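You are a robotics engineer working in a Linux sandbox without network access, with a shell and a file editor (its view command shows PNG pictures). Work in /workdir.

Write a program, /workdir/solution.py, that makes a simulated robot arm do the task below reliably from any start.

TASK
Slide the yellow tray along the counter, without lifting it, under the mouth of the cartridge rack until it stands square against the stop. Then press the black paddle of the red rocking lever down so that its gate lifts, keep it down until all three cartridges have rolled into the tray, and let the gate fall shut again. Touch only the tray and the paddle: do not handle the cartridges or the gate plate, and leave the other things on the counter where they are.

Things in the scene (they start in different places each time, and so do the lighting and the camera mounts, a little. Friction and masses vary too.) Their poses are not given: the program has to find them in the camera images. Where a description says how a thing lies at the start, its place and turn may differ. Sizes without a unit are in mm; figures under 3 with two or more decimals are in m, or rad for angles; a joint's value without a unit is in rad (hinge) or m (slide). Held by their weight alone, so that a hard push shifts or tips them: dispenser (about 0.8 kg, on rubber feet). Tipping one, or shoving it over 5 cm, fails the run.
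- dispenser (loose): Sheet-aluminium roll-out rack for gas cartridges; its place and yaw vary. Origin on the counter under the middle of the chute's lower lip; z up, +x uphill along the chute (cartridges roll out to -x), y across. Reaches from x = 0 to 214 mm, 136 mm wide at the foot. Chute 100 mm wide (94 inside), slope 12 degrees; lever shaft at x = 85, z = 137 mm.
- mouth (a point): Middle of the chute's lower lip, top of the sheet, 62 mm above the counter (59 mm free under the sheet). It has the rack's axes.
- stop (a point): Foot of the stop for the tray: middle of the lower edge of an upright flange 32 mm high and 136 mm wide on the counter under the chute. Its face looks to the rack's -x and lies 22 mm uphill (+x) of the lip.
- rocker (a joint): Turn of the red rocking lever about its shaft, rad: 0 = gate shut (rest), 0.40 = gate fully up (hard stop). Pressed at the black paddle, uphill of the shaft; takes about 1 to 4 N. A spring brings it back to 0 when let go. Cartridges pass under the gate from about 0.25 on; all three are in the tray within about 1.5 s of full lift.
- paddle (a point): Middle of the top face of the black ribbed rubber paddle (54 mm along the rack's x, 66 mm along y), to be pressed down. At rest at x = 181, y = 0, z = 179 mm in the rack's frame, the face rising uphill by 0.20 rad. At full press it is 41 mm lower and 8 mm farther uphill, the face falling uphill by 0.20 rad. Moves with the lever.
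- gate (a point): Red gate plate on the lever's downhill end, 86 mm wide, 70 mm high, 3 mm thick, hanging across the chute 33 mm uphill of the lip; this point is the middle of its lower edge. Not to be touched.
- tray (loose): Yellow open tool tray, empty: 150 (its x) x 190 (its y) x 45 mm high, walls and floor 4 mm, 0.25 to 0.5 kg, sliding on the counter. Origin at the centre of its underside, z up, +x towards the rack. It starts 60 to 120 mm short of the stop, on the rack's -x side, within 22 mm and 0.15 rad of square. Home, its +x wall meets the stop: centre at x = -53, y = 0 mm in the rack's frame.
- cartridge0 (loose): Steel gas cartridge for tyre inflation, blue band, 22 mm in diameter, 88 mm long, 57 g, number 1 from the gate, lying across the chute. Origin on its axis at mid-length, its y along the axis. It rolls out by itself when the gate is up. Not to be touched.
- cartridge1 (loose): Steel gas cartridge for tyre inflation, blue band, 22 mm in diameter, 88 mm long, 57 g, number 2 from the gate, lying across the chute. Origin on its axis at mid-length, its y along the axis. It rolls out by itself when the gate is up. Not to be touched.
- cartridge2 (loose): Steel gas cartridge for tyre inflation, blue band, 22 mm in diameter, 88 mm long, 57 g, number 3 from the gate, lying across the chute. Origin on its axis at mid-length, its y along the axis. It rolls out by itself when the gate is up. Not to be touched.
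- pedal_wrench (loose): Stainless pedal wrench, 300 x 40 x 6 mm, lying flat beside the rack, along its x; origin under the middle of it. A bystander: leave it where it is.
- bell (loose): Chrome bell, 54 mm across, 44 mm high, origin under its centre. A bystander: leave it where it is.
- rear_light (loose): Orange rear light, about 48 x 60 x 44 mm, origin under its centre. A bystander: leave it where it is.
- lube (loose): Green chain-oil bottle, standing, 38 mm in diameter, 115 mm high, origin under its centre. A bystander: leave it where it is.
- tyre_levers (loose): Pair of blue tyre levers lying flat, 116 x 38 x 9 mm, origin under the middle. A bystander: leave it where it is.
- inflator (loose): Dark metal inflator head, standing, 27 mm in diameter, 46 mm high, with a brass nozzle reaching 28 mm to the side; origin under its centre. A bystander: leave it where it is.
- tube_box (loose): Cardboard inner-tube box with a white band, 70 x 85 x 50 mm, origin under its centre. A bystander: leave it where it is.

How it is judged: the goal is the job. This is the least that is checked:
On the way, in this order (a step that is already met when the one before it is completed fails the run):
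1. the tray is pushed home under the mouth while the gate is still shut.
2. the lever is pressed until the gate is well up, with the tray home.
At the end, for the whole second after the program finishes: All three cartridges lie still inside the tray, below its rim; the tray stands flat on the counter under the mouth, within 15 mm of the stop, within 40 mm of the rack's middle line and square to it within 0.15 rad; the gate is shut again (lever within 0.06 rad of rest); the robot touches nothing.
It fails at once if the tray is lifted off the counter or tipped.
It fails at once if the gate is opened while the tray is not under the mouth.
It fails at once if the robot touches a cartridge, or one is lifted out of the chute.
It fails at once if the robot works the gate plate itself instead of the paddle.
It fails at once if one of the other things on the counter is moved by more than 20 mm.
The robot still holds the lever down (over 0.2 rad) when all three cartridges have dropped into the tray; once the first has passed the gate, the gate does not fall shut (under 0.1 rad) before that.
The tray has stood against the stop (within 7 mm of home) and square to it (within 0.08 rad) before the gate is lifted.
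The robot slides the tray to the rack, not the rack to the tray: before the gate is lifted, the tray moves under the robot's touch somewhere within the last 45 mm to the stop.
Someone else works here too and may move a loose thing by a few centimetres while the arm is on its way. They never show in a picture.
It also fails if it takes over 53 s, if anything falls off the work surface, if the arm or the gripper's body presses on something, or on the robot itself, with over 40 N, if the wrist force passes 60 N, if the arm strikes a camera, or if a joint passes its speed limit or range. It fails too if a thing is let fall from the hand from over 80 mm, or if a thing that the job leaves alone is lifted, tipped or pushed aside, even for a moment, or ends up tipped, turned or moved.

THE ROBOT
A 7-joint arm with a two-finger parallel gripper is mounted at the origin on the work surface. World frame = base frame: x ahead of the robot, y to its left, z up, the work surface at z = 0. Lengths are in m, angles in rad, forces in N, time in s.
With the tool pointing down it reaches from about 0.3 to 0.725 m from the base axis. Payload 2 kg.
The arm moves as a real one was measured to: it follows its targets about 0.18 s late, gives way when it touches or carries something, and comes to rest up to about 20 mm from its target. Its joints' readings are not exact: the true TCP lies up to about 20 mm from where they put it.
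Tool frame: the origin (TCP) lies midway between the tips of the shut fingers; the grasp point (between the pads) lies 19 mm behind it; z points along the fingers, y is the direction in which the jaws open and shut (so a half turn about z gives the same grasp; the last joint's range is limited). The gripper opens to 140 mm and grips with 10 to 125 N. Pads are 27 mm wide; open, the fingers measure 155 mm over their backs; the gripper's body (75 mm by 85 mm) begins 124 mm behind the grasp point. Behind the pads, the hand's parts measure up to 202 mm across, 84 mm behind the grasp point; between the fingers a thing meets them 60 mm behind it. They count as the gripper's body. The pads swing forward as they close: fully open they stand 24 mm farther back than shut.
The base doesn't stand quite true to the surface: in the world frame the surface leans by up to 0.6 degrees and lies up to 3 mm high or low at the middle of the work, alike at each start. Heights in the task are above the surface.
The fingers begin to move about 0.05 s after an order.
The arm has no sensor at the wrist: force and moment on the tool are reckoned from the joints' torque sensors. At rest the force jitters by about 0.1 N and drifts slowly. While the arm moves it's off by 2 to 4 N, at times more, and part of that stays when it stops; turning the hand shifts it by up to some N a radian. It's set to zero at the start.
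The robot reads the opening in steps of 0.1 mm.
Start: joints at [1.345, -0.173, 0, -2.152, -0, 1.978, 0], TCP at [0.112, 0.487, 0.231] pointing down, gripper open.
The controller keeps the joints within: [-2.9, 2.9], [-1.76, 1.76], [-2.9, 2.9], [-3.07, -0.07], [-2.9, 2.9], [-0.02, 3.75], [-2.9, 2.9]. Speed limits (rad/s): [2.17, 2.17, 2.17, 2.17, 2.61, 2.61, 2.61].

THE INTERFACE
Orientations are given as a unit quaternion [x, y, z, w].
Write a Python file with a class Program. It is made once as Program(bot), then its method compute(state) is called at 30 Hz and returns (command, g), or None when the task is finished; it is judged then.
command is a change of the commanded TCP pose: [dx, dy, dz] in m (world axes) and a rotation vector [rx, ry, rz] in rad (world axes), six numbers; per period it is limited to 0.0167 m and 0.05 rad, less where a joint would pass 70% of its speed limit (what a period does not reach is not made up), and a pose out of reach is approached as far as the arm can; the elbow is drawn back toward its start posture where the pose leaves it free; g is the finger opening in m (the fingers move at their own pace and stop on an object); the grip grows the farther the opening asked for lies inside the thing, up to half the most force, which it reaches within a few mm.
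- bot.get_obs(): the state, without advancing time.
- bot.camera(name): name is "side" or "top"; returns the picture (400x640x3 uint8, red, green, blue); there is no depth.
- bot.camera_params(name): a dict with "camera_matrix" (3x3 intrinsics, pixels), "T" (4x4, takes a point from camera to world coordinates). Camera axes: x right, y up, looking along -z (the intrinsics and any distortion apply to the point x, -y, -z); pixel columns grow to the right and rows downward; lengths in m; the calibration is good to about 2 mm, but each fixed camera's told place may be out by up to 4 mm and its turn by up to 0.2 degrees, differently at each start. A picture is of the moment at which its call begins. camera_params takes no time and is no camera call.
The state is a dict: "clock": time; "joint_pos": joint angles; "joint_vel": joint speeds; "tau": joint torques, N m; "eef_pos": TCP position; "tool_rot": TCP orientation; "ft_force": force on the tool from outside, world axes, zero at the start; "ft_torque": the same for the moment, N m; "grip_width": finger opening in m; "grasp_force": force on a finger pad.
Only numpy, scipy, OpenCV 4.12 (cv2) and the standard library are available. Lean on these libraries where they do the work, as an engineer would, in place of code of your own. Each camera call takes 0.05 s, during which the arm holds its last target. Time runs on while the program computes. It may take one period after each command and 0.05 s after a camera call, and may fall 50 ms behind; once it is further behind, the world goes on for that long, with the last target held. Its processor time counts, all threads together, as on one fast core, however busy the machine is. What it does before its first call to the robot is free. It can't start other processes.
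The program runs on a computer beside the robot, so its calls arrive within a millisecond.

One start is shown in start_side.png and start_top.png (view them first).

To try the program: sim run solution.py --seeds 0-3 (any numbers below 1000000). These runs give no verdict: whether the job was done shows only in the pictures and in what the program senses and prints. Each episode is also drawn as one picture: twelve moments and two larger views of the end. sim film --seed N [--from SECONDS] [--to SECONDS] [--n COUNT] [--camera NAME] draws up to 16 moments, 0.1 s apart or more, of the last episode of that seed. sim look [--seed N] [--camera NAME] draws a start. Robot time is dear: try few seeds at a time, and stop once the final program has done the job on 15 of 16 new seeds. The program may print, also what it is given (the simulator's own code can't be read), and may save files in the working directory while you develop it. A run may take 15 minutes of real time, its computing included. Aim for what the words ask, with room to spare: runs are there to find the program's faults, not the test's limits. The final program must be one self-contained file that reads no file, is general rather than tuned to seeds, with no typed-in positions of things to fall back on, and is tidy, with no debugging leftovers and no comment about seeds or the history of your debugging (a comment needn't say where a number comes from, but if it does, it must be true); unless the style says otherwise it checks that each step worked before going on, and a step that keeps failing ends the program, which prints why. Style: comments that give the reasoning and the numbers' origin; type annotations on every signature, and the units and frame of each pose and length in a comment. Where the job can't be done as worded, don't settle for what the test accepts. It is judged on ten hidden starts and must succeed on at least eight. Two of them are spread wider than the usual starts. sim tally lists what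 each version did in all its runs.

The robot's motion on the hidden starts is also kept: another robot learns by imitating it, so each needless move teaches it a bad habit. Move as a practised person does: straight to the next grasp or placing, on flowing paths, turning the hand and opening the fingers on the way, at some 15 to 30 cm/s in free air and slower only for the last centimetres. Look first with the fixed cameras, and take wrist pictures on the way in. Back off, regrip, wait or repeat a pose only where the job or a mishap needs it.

```bash
cd /workdir; ls -la; sim --help; nproc; python3 -V
```

View /workdir/start_side.png

View /workdir/start_top.png

```text
total 636
drwxr-xr-x  3 agent agent   4096 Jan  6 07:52 .
drwxr-xr-x 23 root  root    4096 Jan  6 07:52 ..
drwxr-xr-x  2 agent agent   4096 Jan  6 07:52 pics
-rw-r--r--  1 agent agent 326520 Jan  1  1970 start_side.png
-rw-r--r--  1 agent agent 309946 Jan  1  1970 start_top.png
usage: sim [-h] {run,look,film,tally} ...

positional arguments:
  {run,look,film,tally}

options:
  -h, --help            show this help message and exit
4
Python 3.13.15
```

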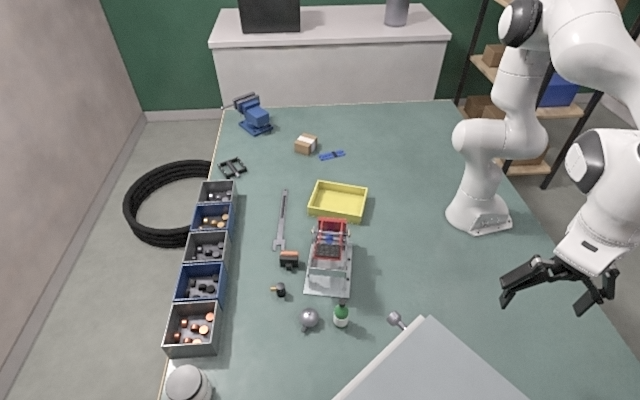

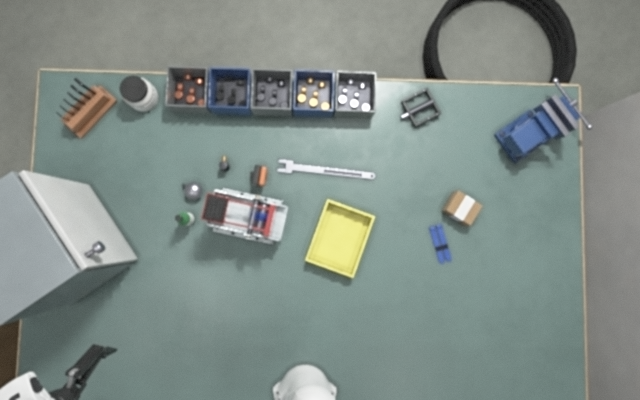

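```bash
cd /workdir; for c in run look film tally; do sim $c --help; done; ls pics; sim look --seed 1; sim look --seed 2 --camera top; ls pics; python3 -c "import cv2,scipy,numpy;print(cv2.__version__,scipy.__version__,numpy.__version__)"; pip list 2>/dev/null
```

```text
usage: sim run [-h] [--seeds SEEDS] [--film] program

positional arguments:
  program

options:
  -h, --help     show this help message and exit
  --seeds SEEDS
  --film
usage: sim look [-h] [--seed SEED] [--camera CAMERA]

options:
  -h, --help       show this help message and exit
  --seed SEED
  --camera CAMERA
usage: sim film [-h] [--seed SEED] [--from START] [--to STOP] [--n N]
                [--camera CAMERA]

options:
  -h, --help       show this help message and exit
  --seed SEED
  --from START
  --to STOP
  --n N
  --camera CAMERA
usage: sim tally [-h] [program]

positional arguments:
  program

options:
  -h, --help  show this help message and exit
picture: /workdir/pics/look_1.png
picture: /workdir/pics/look_2.png
look_1.png
look_2.png
4.12.0 1.16.1 2.3.5
```

View /workdir/pics/look_1.png

View /workdir/pics/look_2.png

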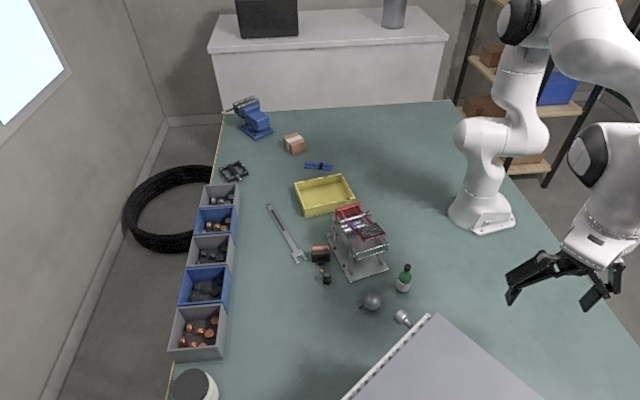

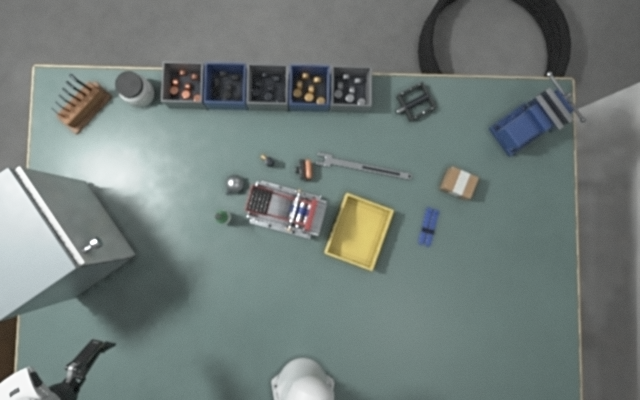

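```bash
cd /workdir; mkdir -p data; cat > cap.py <<'E'
import numpy as np, pickle, glob, time
class Program:
    def __init__(s,bot): s.bot=bot
    def compute(s,state):
        d={'state':state}
        for n in('top','side'):
            d[n]=s.bot.camera(n); d[n+'_p']=s.bot.camera_params(n)
        d['top2']=s.bot.camera('top')
        k=len(glob.glob('/workdir/data/s*.pkl'))
        pickle.dump(d,open(f'/workdir/data/s{k}.pkl','wb'))
        if k==0: print(state,d['top_p'],d['side_p'])
        return None
E
time sim run cap.py --seeds 0; time sim run cap.py --seeds 1-11; ls data pics
```

```text
seed 0: ran (1.45 s)
  peaks (forces smoothed over 0.04 s; joint_speed as a share of its limit): {'wrist_N': 0.03, 'joint_speed': 0.0}
  printed:
    {'clock': 0.0, 'joint_pos': array([ 1.34499802e+00, -1.68351101e-01,  4.03518018e-06, -2.15116553e+00,
           -3.62251249e-07,  1.97850537e+00,  4.05946266e-06]), 'joint_vel': array([-0.00351905, -0.00161336, -0.00285109, -0.00022245,  0.00191055,
            0.00492304,  0.00040798]), 'tau': array([  0.05104323, -26.62953708,  -0.1402848 ,  24.15747094,
             0.65227229,   2.59860062,  -0.0288399 ]), 'eef_pos': array([0.11189023, 0.48708954, 0.22893358]), 'tool_rot': array([ 0.78226553,  0.6229414 , -0.0016851 ,  0.00134255]), 'ft_force': array([0., 0., 0.]), 'ft_torque': array([-0.00139303, -0.00090106, -0.00209534]), 'grasp_force': 0.0, 'grip_width': 0.139932} {'camera_matrix': array([[417.55445304,   0.        , 312.62685564],
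           [  0.        , 417.55445304, 201.300217  ],
           [  0.        ,   0.        ,   1.        ]]), 'T': array([[-0.00592843,  0.99783341, -0.06552357,  0.46336092],
           [-0.9999644 , -0.00630899, -0.0056025 , -0.02744349],
           [-0.00600375,  0.06548802,  0.99783529,  1.26377865],
           [ 0.        ,  0.        ,  0.        ,  1.        ]])} {'camera_matrix': array([[352.64252455,   0.        , 317.86960355],
           [  0.        , 352.64252455, 200.05769087],
           [  0.        ,   0.        ,   1.        ]]), 'T': array([[-0.99823424, -0.03162521,  0.05028176,  0.59766434],
           [ 0.05829566, -0.68408011,  0.7270736 ,  0.81019673],
           [ 0.0114029 ,  0.72872097,  0.6847158 ,  0.90799948],
           [ 0.        ,  0.        ,  0.        ,  1.        ]])}
1 run
seed 1: ran (1.45 s)
  peaks (forces smoothed over 0.04 s; joint_speed as a share of its limit): {'wrist_N': 0.03, 'joint_speed': 0.0}
seed 2: ran (1.45 s)
  peaks (forces smoothed over 0.04 s; joint_speed as a share of its limit): {'wrist_N': 0.03, 'joint_speed': 0.0}
seed 3: ran (1.45 s)
  peaks (forces smoothed over 0.04 s; joint_speed as a share of its limit): {'wrist_N': 0.03, 'joint_speed': 0.0}
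seed 4: ran (1.45 s)
  peaks (forces smoothed over 0.04 s; joint_speed as a share of its limit): {'wrist_N': 0.03, 'joint_speed': 0.0}
seed 5: ran (1.45 s)
  peaks (forces smoothed over 0.04 s; joint_speed as a share of its limit): {'wrist_N': 0.03, 'joint_speed': 0.0}
seed 6: ran (1.45 s)
  peaks (forces smoothed over 0.04 s; joint_speed as a share of its limit): {'wrist_N': 0.03, 'joint_speed': 0.0}
seed 7: ran (1.45 s)
  peaks (forces smoothed over 0.04 s; joint_speed as a share of its limit): {'wrist_N': 0.03, 'joint_speed': 0.0}
seed 8: ran (1.45 s)
  peaks (forces smoothed over 0.04 s; joint_speed as a share of its limit): {'wrist_N': 0.03, 'joint_speed': 0.0}
seed 9: ran (1.45 s)
  peaks (forces smoothed over 0.04 s; joint_speed as a share of its limit): {'wrist_N': 0.03, 'joint_speed': 0.0}
seed 10: ran (1.45 s)
  peaks (forces smoothed over 0.04 s; joint_speed as a share of its limit): {'wrist_N': 0.03, 'joint_speed': 0.0}
seed 11: ran (1.45 s)
  peaks (forces smoothed over 0.04 s; joint_speed as a share of its limit): {'wrist_N': 0.03, 'joint_speed': 0.0}
11 run
data:
s0.pkl
s1.pkl
s10.pkl
s11.pkl
s2.pkl
s3.pkl
s4.pkl
s5.pkl
s6.pkl
s7.pkl
s8.pkl
s9.pkl

pics:
look_1.png
look_2.png

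real	0m3.638s
user	0m0.025s
sys	0m0.000s

real	0m12.570s
user	0m0.029s
sys	0m0.000s
```

```bash
cd /workdir; cat > v0.py <<'E'
import pickle,numpy as np,cv2
def proj(p,P):
    T=p['T'];K=p['camera_matrix'];c=(np.asarray(P)-T[:3,3])@T[:3,:3]
    return np.stack([K[0,0]*c[...,0]/-c[...,2]+K[0,2],K[1,1]*-c[...,1]/-c[...,2]+K[1,2]],-1)
D=[pickle.load(open(f'data/s{k}.pkl','rb')) for k in range(12)]
if __name__=='__main__':
  for n,(x0,y0,w,h) in dict(top=(170,130,270,170),side=(240,150,200,170)).items():
    t=[cv2.resize(d[n][y0:y0+h,x0:x0+w,::-1],None,fx=2,fy=2,interpolation=cv2.INTER_CUBIC) for d in D]
    cv2.imwrite(f'm_{n}.png',np.vstack([np.hstack(t[i*3:i*3+3]) for i in range(4)]))
  a=cv2.resize(D[0]['top'][170:290,185:385,::-1],None,fx=7,fy=7,interpolation=cv2.INTER_CUBIC)
  b=cv2.resize(D[0]['side'][170:305,240:440,::-1],None,fx=7,fy=7,interpolation=cv2.INTER_CUBIC)
  cv2.imwrite('z.png',np.vstack([a,b]))
  print((D[0]['top'].astype(int)-D[0]['top2']).std())
E
python3 v0.py
```

View /workdir/m_top.png

View /workdir/m_side.png

View /workdir/z.png

```text
2.0229780104627864
```

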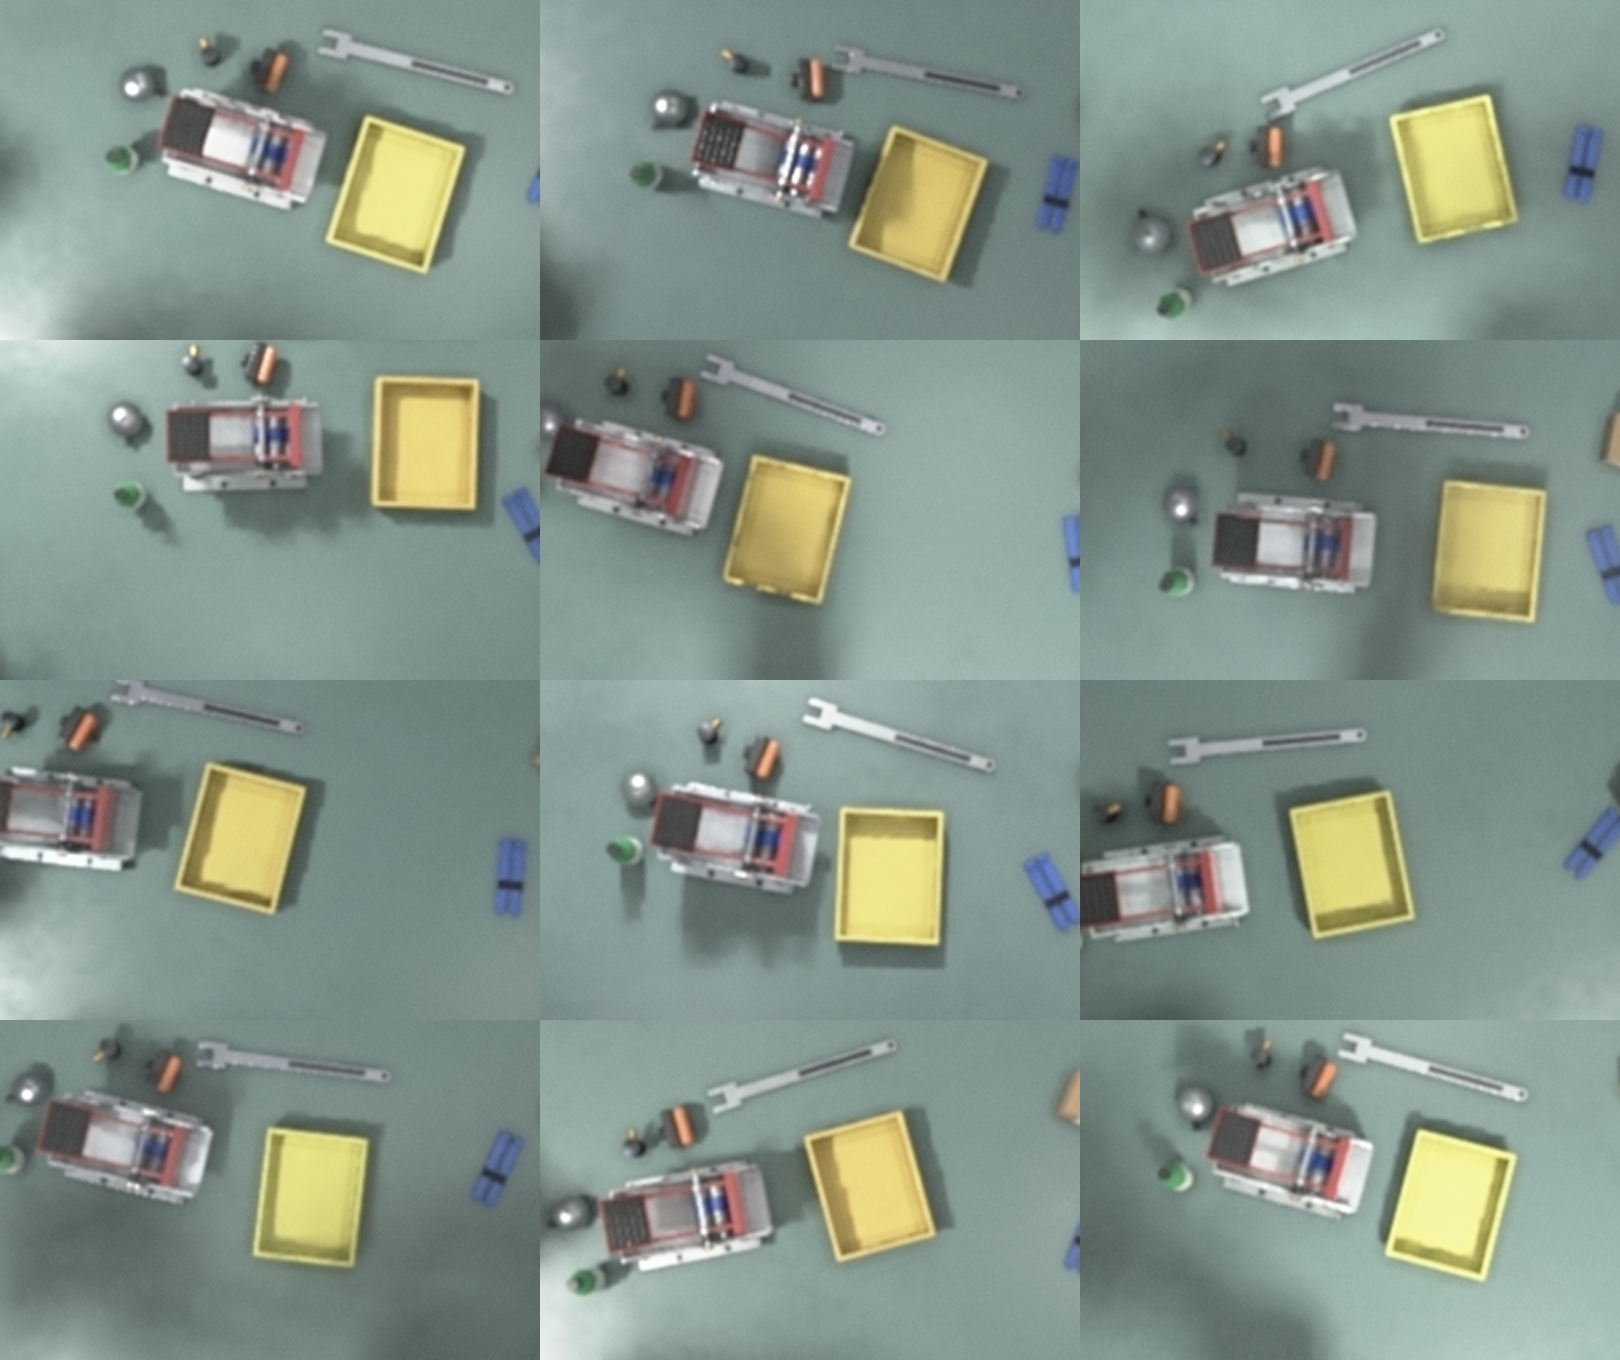

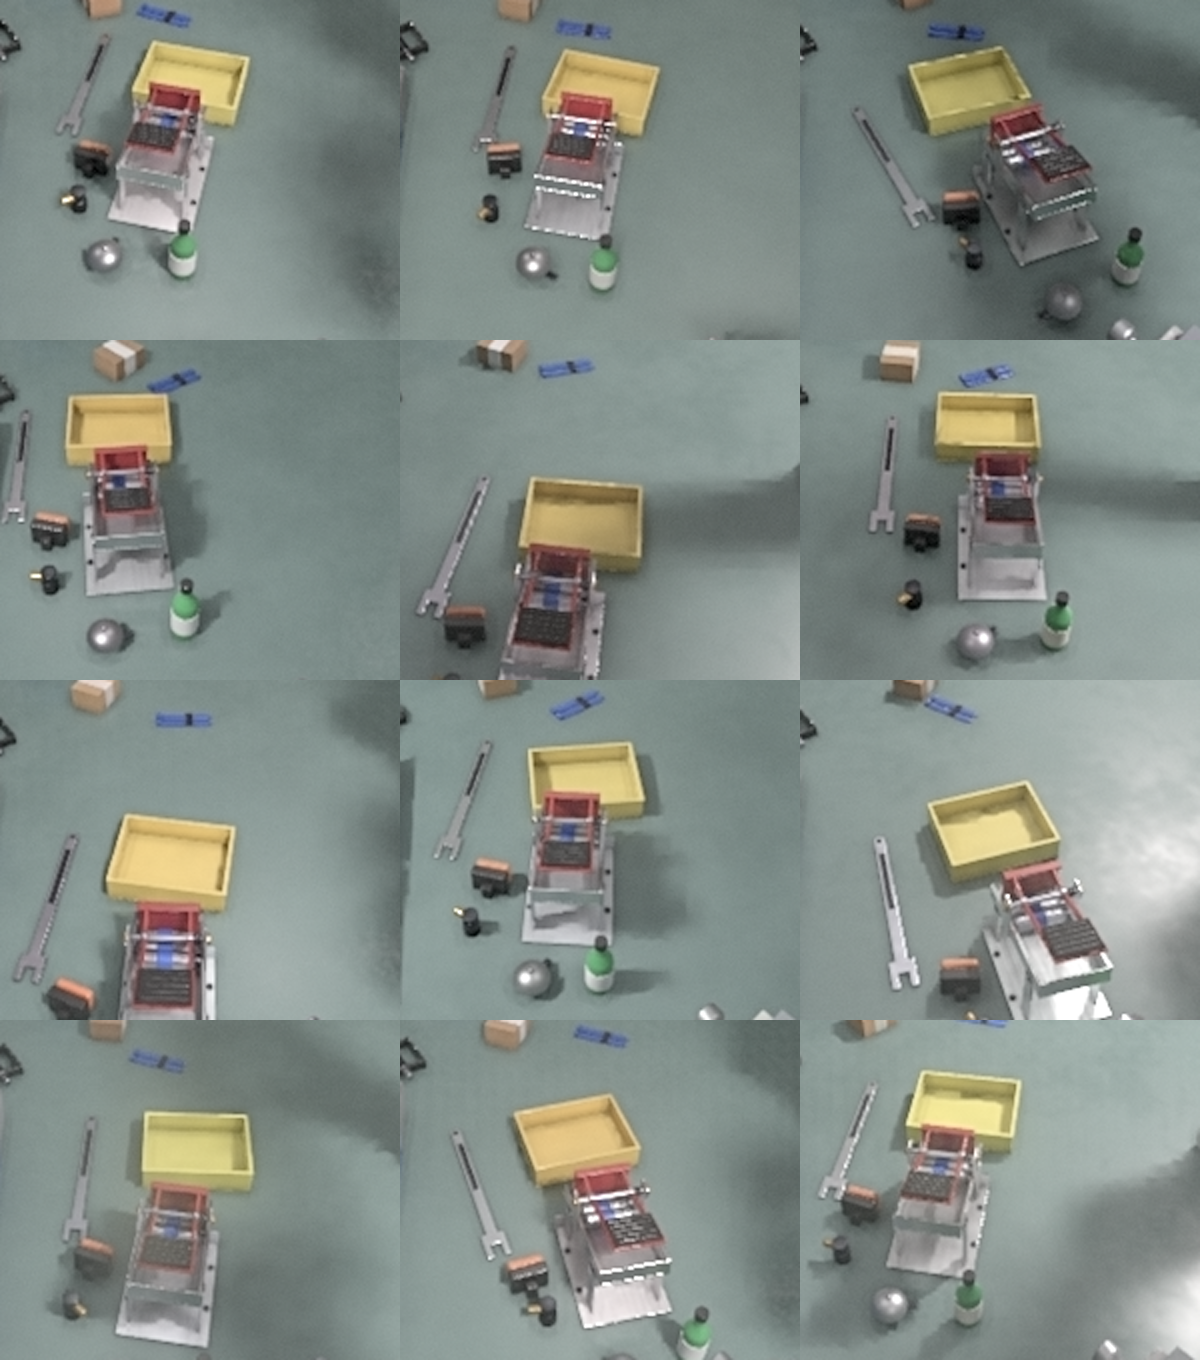

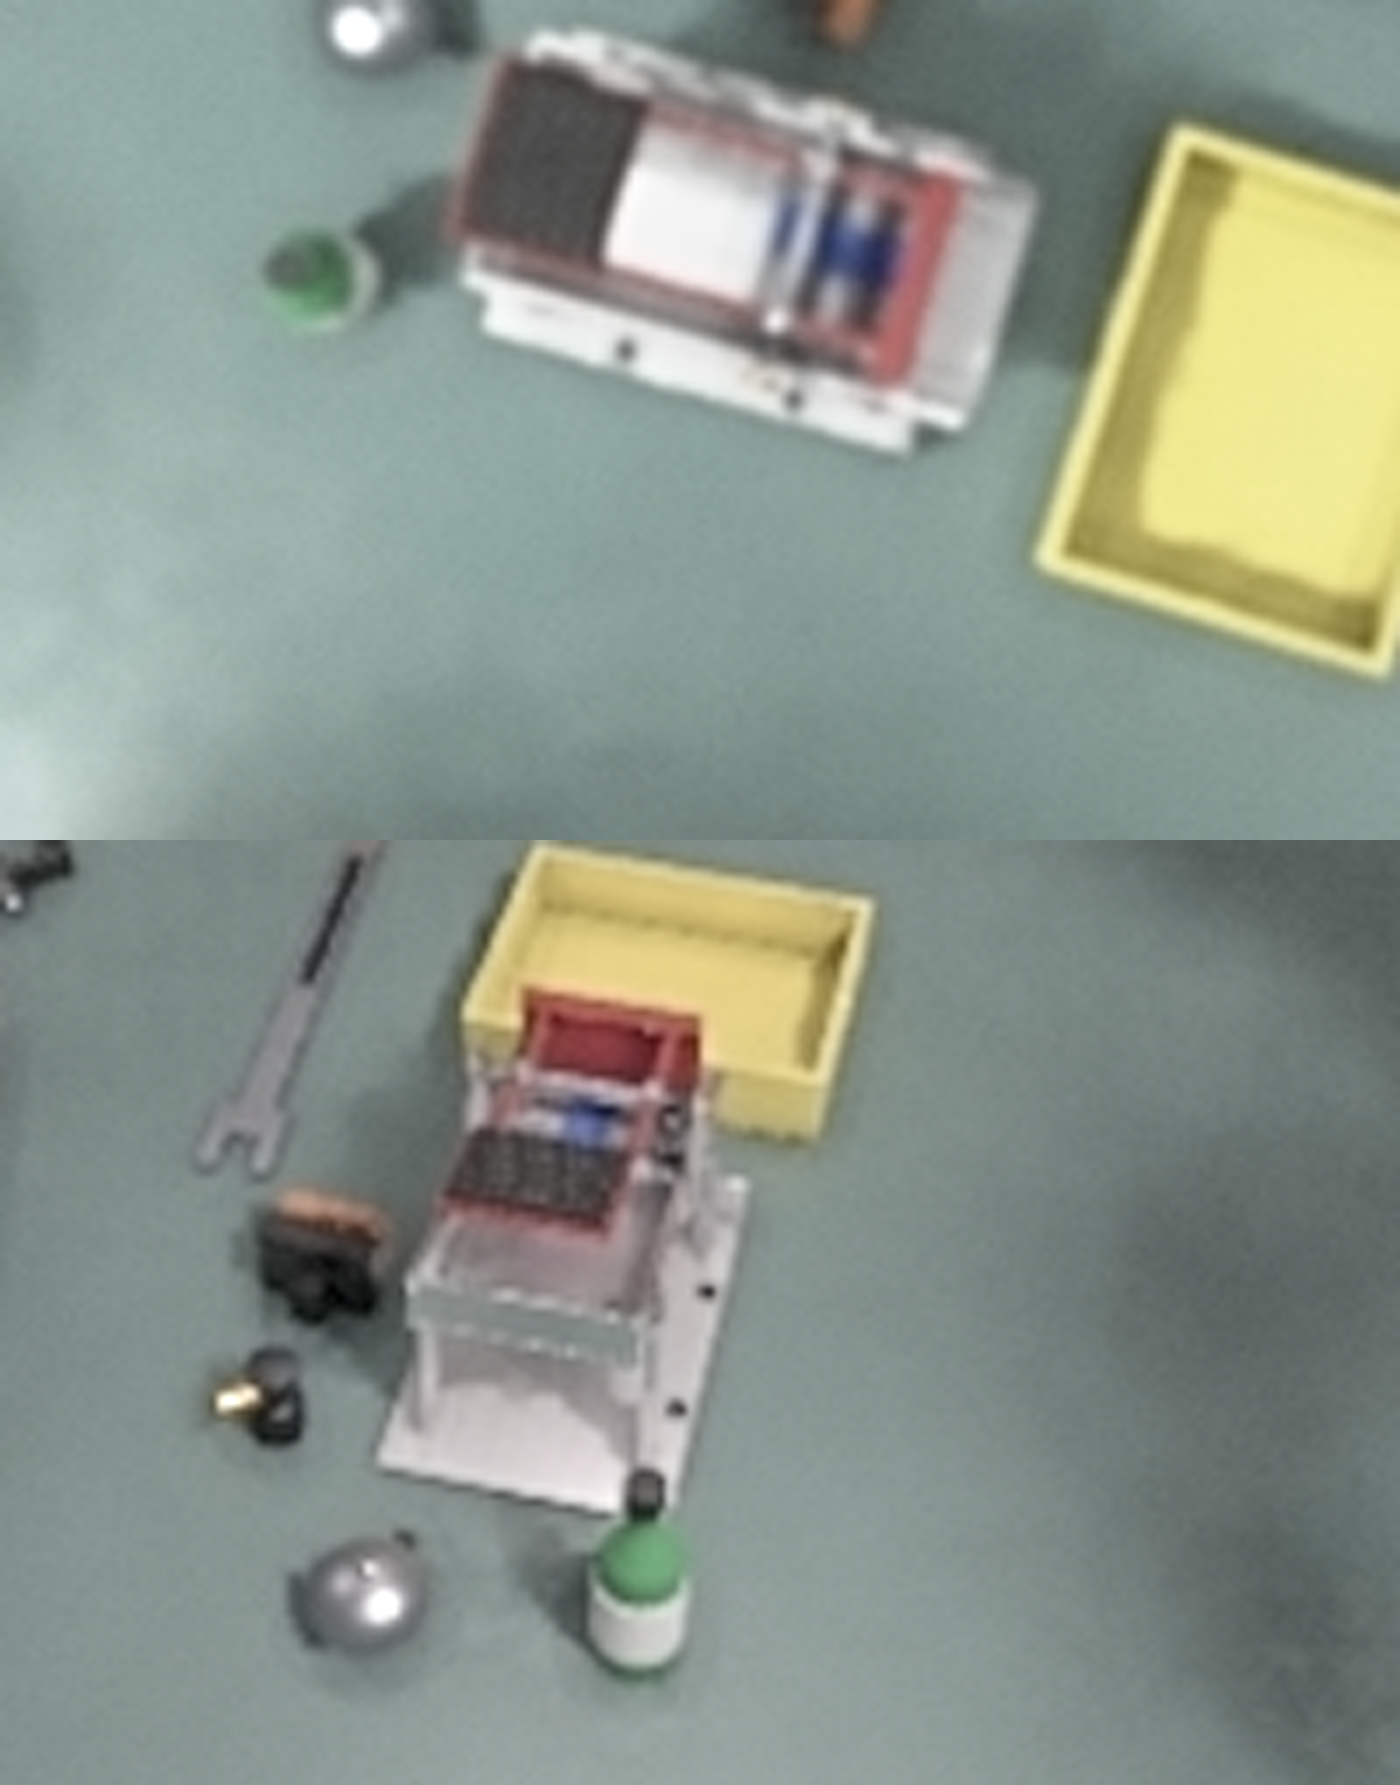

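```bash
cd /workdir; cat > v1.py <<'E'
from v0 import *
def sc(im):
    f=im.astype(np.float32);r,g,b=f[...,0],f[...,1],f[...,2]
    return (np.minimum(r,g)-b), (r-np.maximum(g,b)-np.maximum(g-b,0))
rows=[]
for k in (1,2,8,9):
    d=D[k];row=[]
    for n,(x0,y0,w,h) in dict(top=(150,140,250,150),side=(260,165,160,150)).items():
        im=d[n][y0:y0+h,x0:x0+w];y,r=sc(im)
        row+= [im[...,::-1],np.dstack([np.clip(y*2,0,255),np.clip(y*2,0,255),np.clip(r*3,0,255)]).astype(np.uint8)]
    rows.append(np.hstack(row))
cv2.imwrite('z.png',cv2.resize(np.vstack(rows),None,fx=2.4,fy=2.4,interpolation=cv2.INTER_CUBIC))
t=[]
for k,(x,y) in {2:(320,190),8:(320,235),4:(275,245),10:(305,210)}.items():
    t.append(cv2.resize(D[k]['side'][y:y+90,x:x+90,::-1],None,fx=9,fy=9,interpolation=cv2.INTER_CUBIC))
cv2.imwrite('z2.png',np.vstack([np.hstack(t[:2]),np.hstack(t[2:])]))
E
python3 v1.py
```

View /workdir/z.png

View /workdir/z2.png

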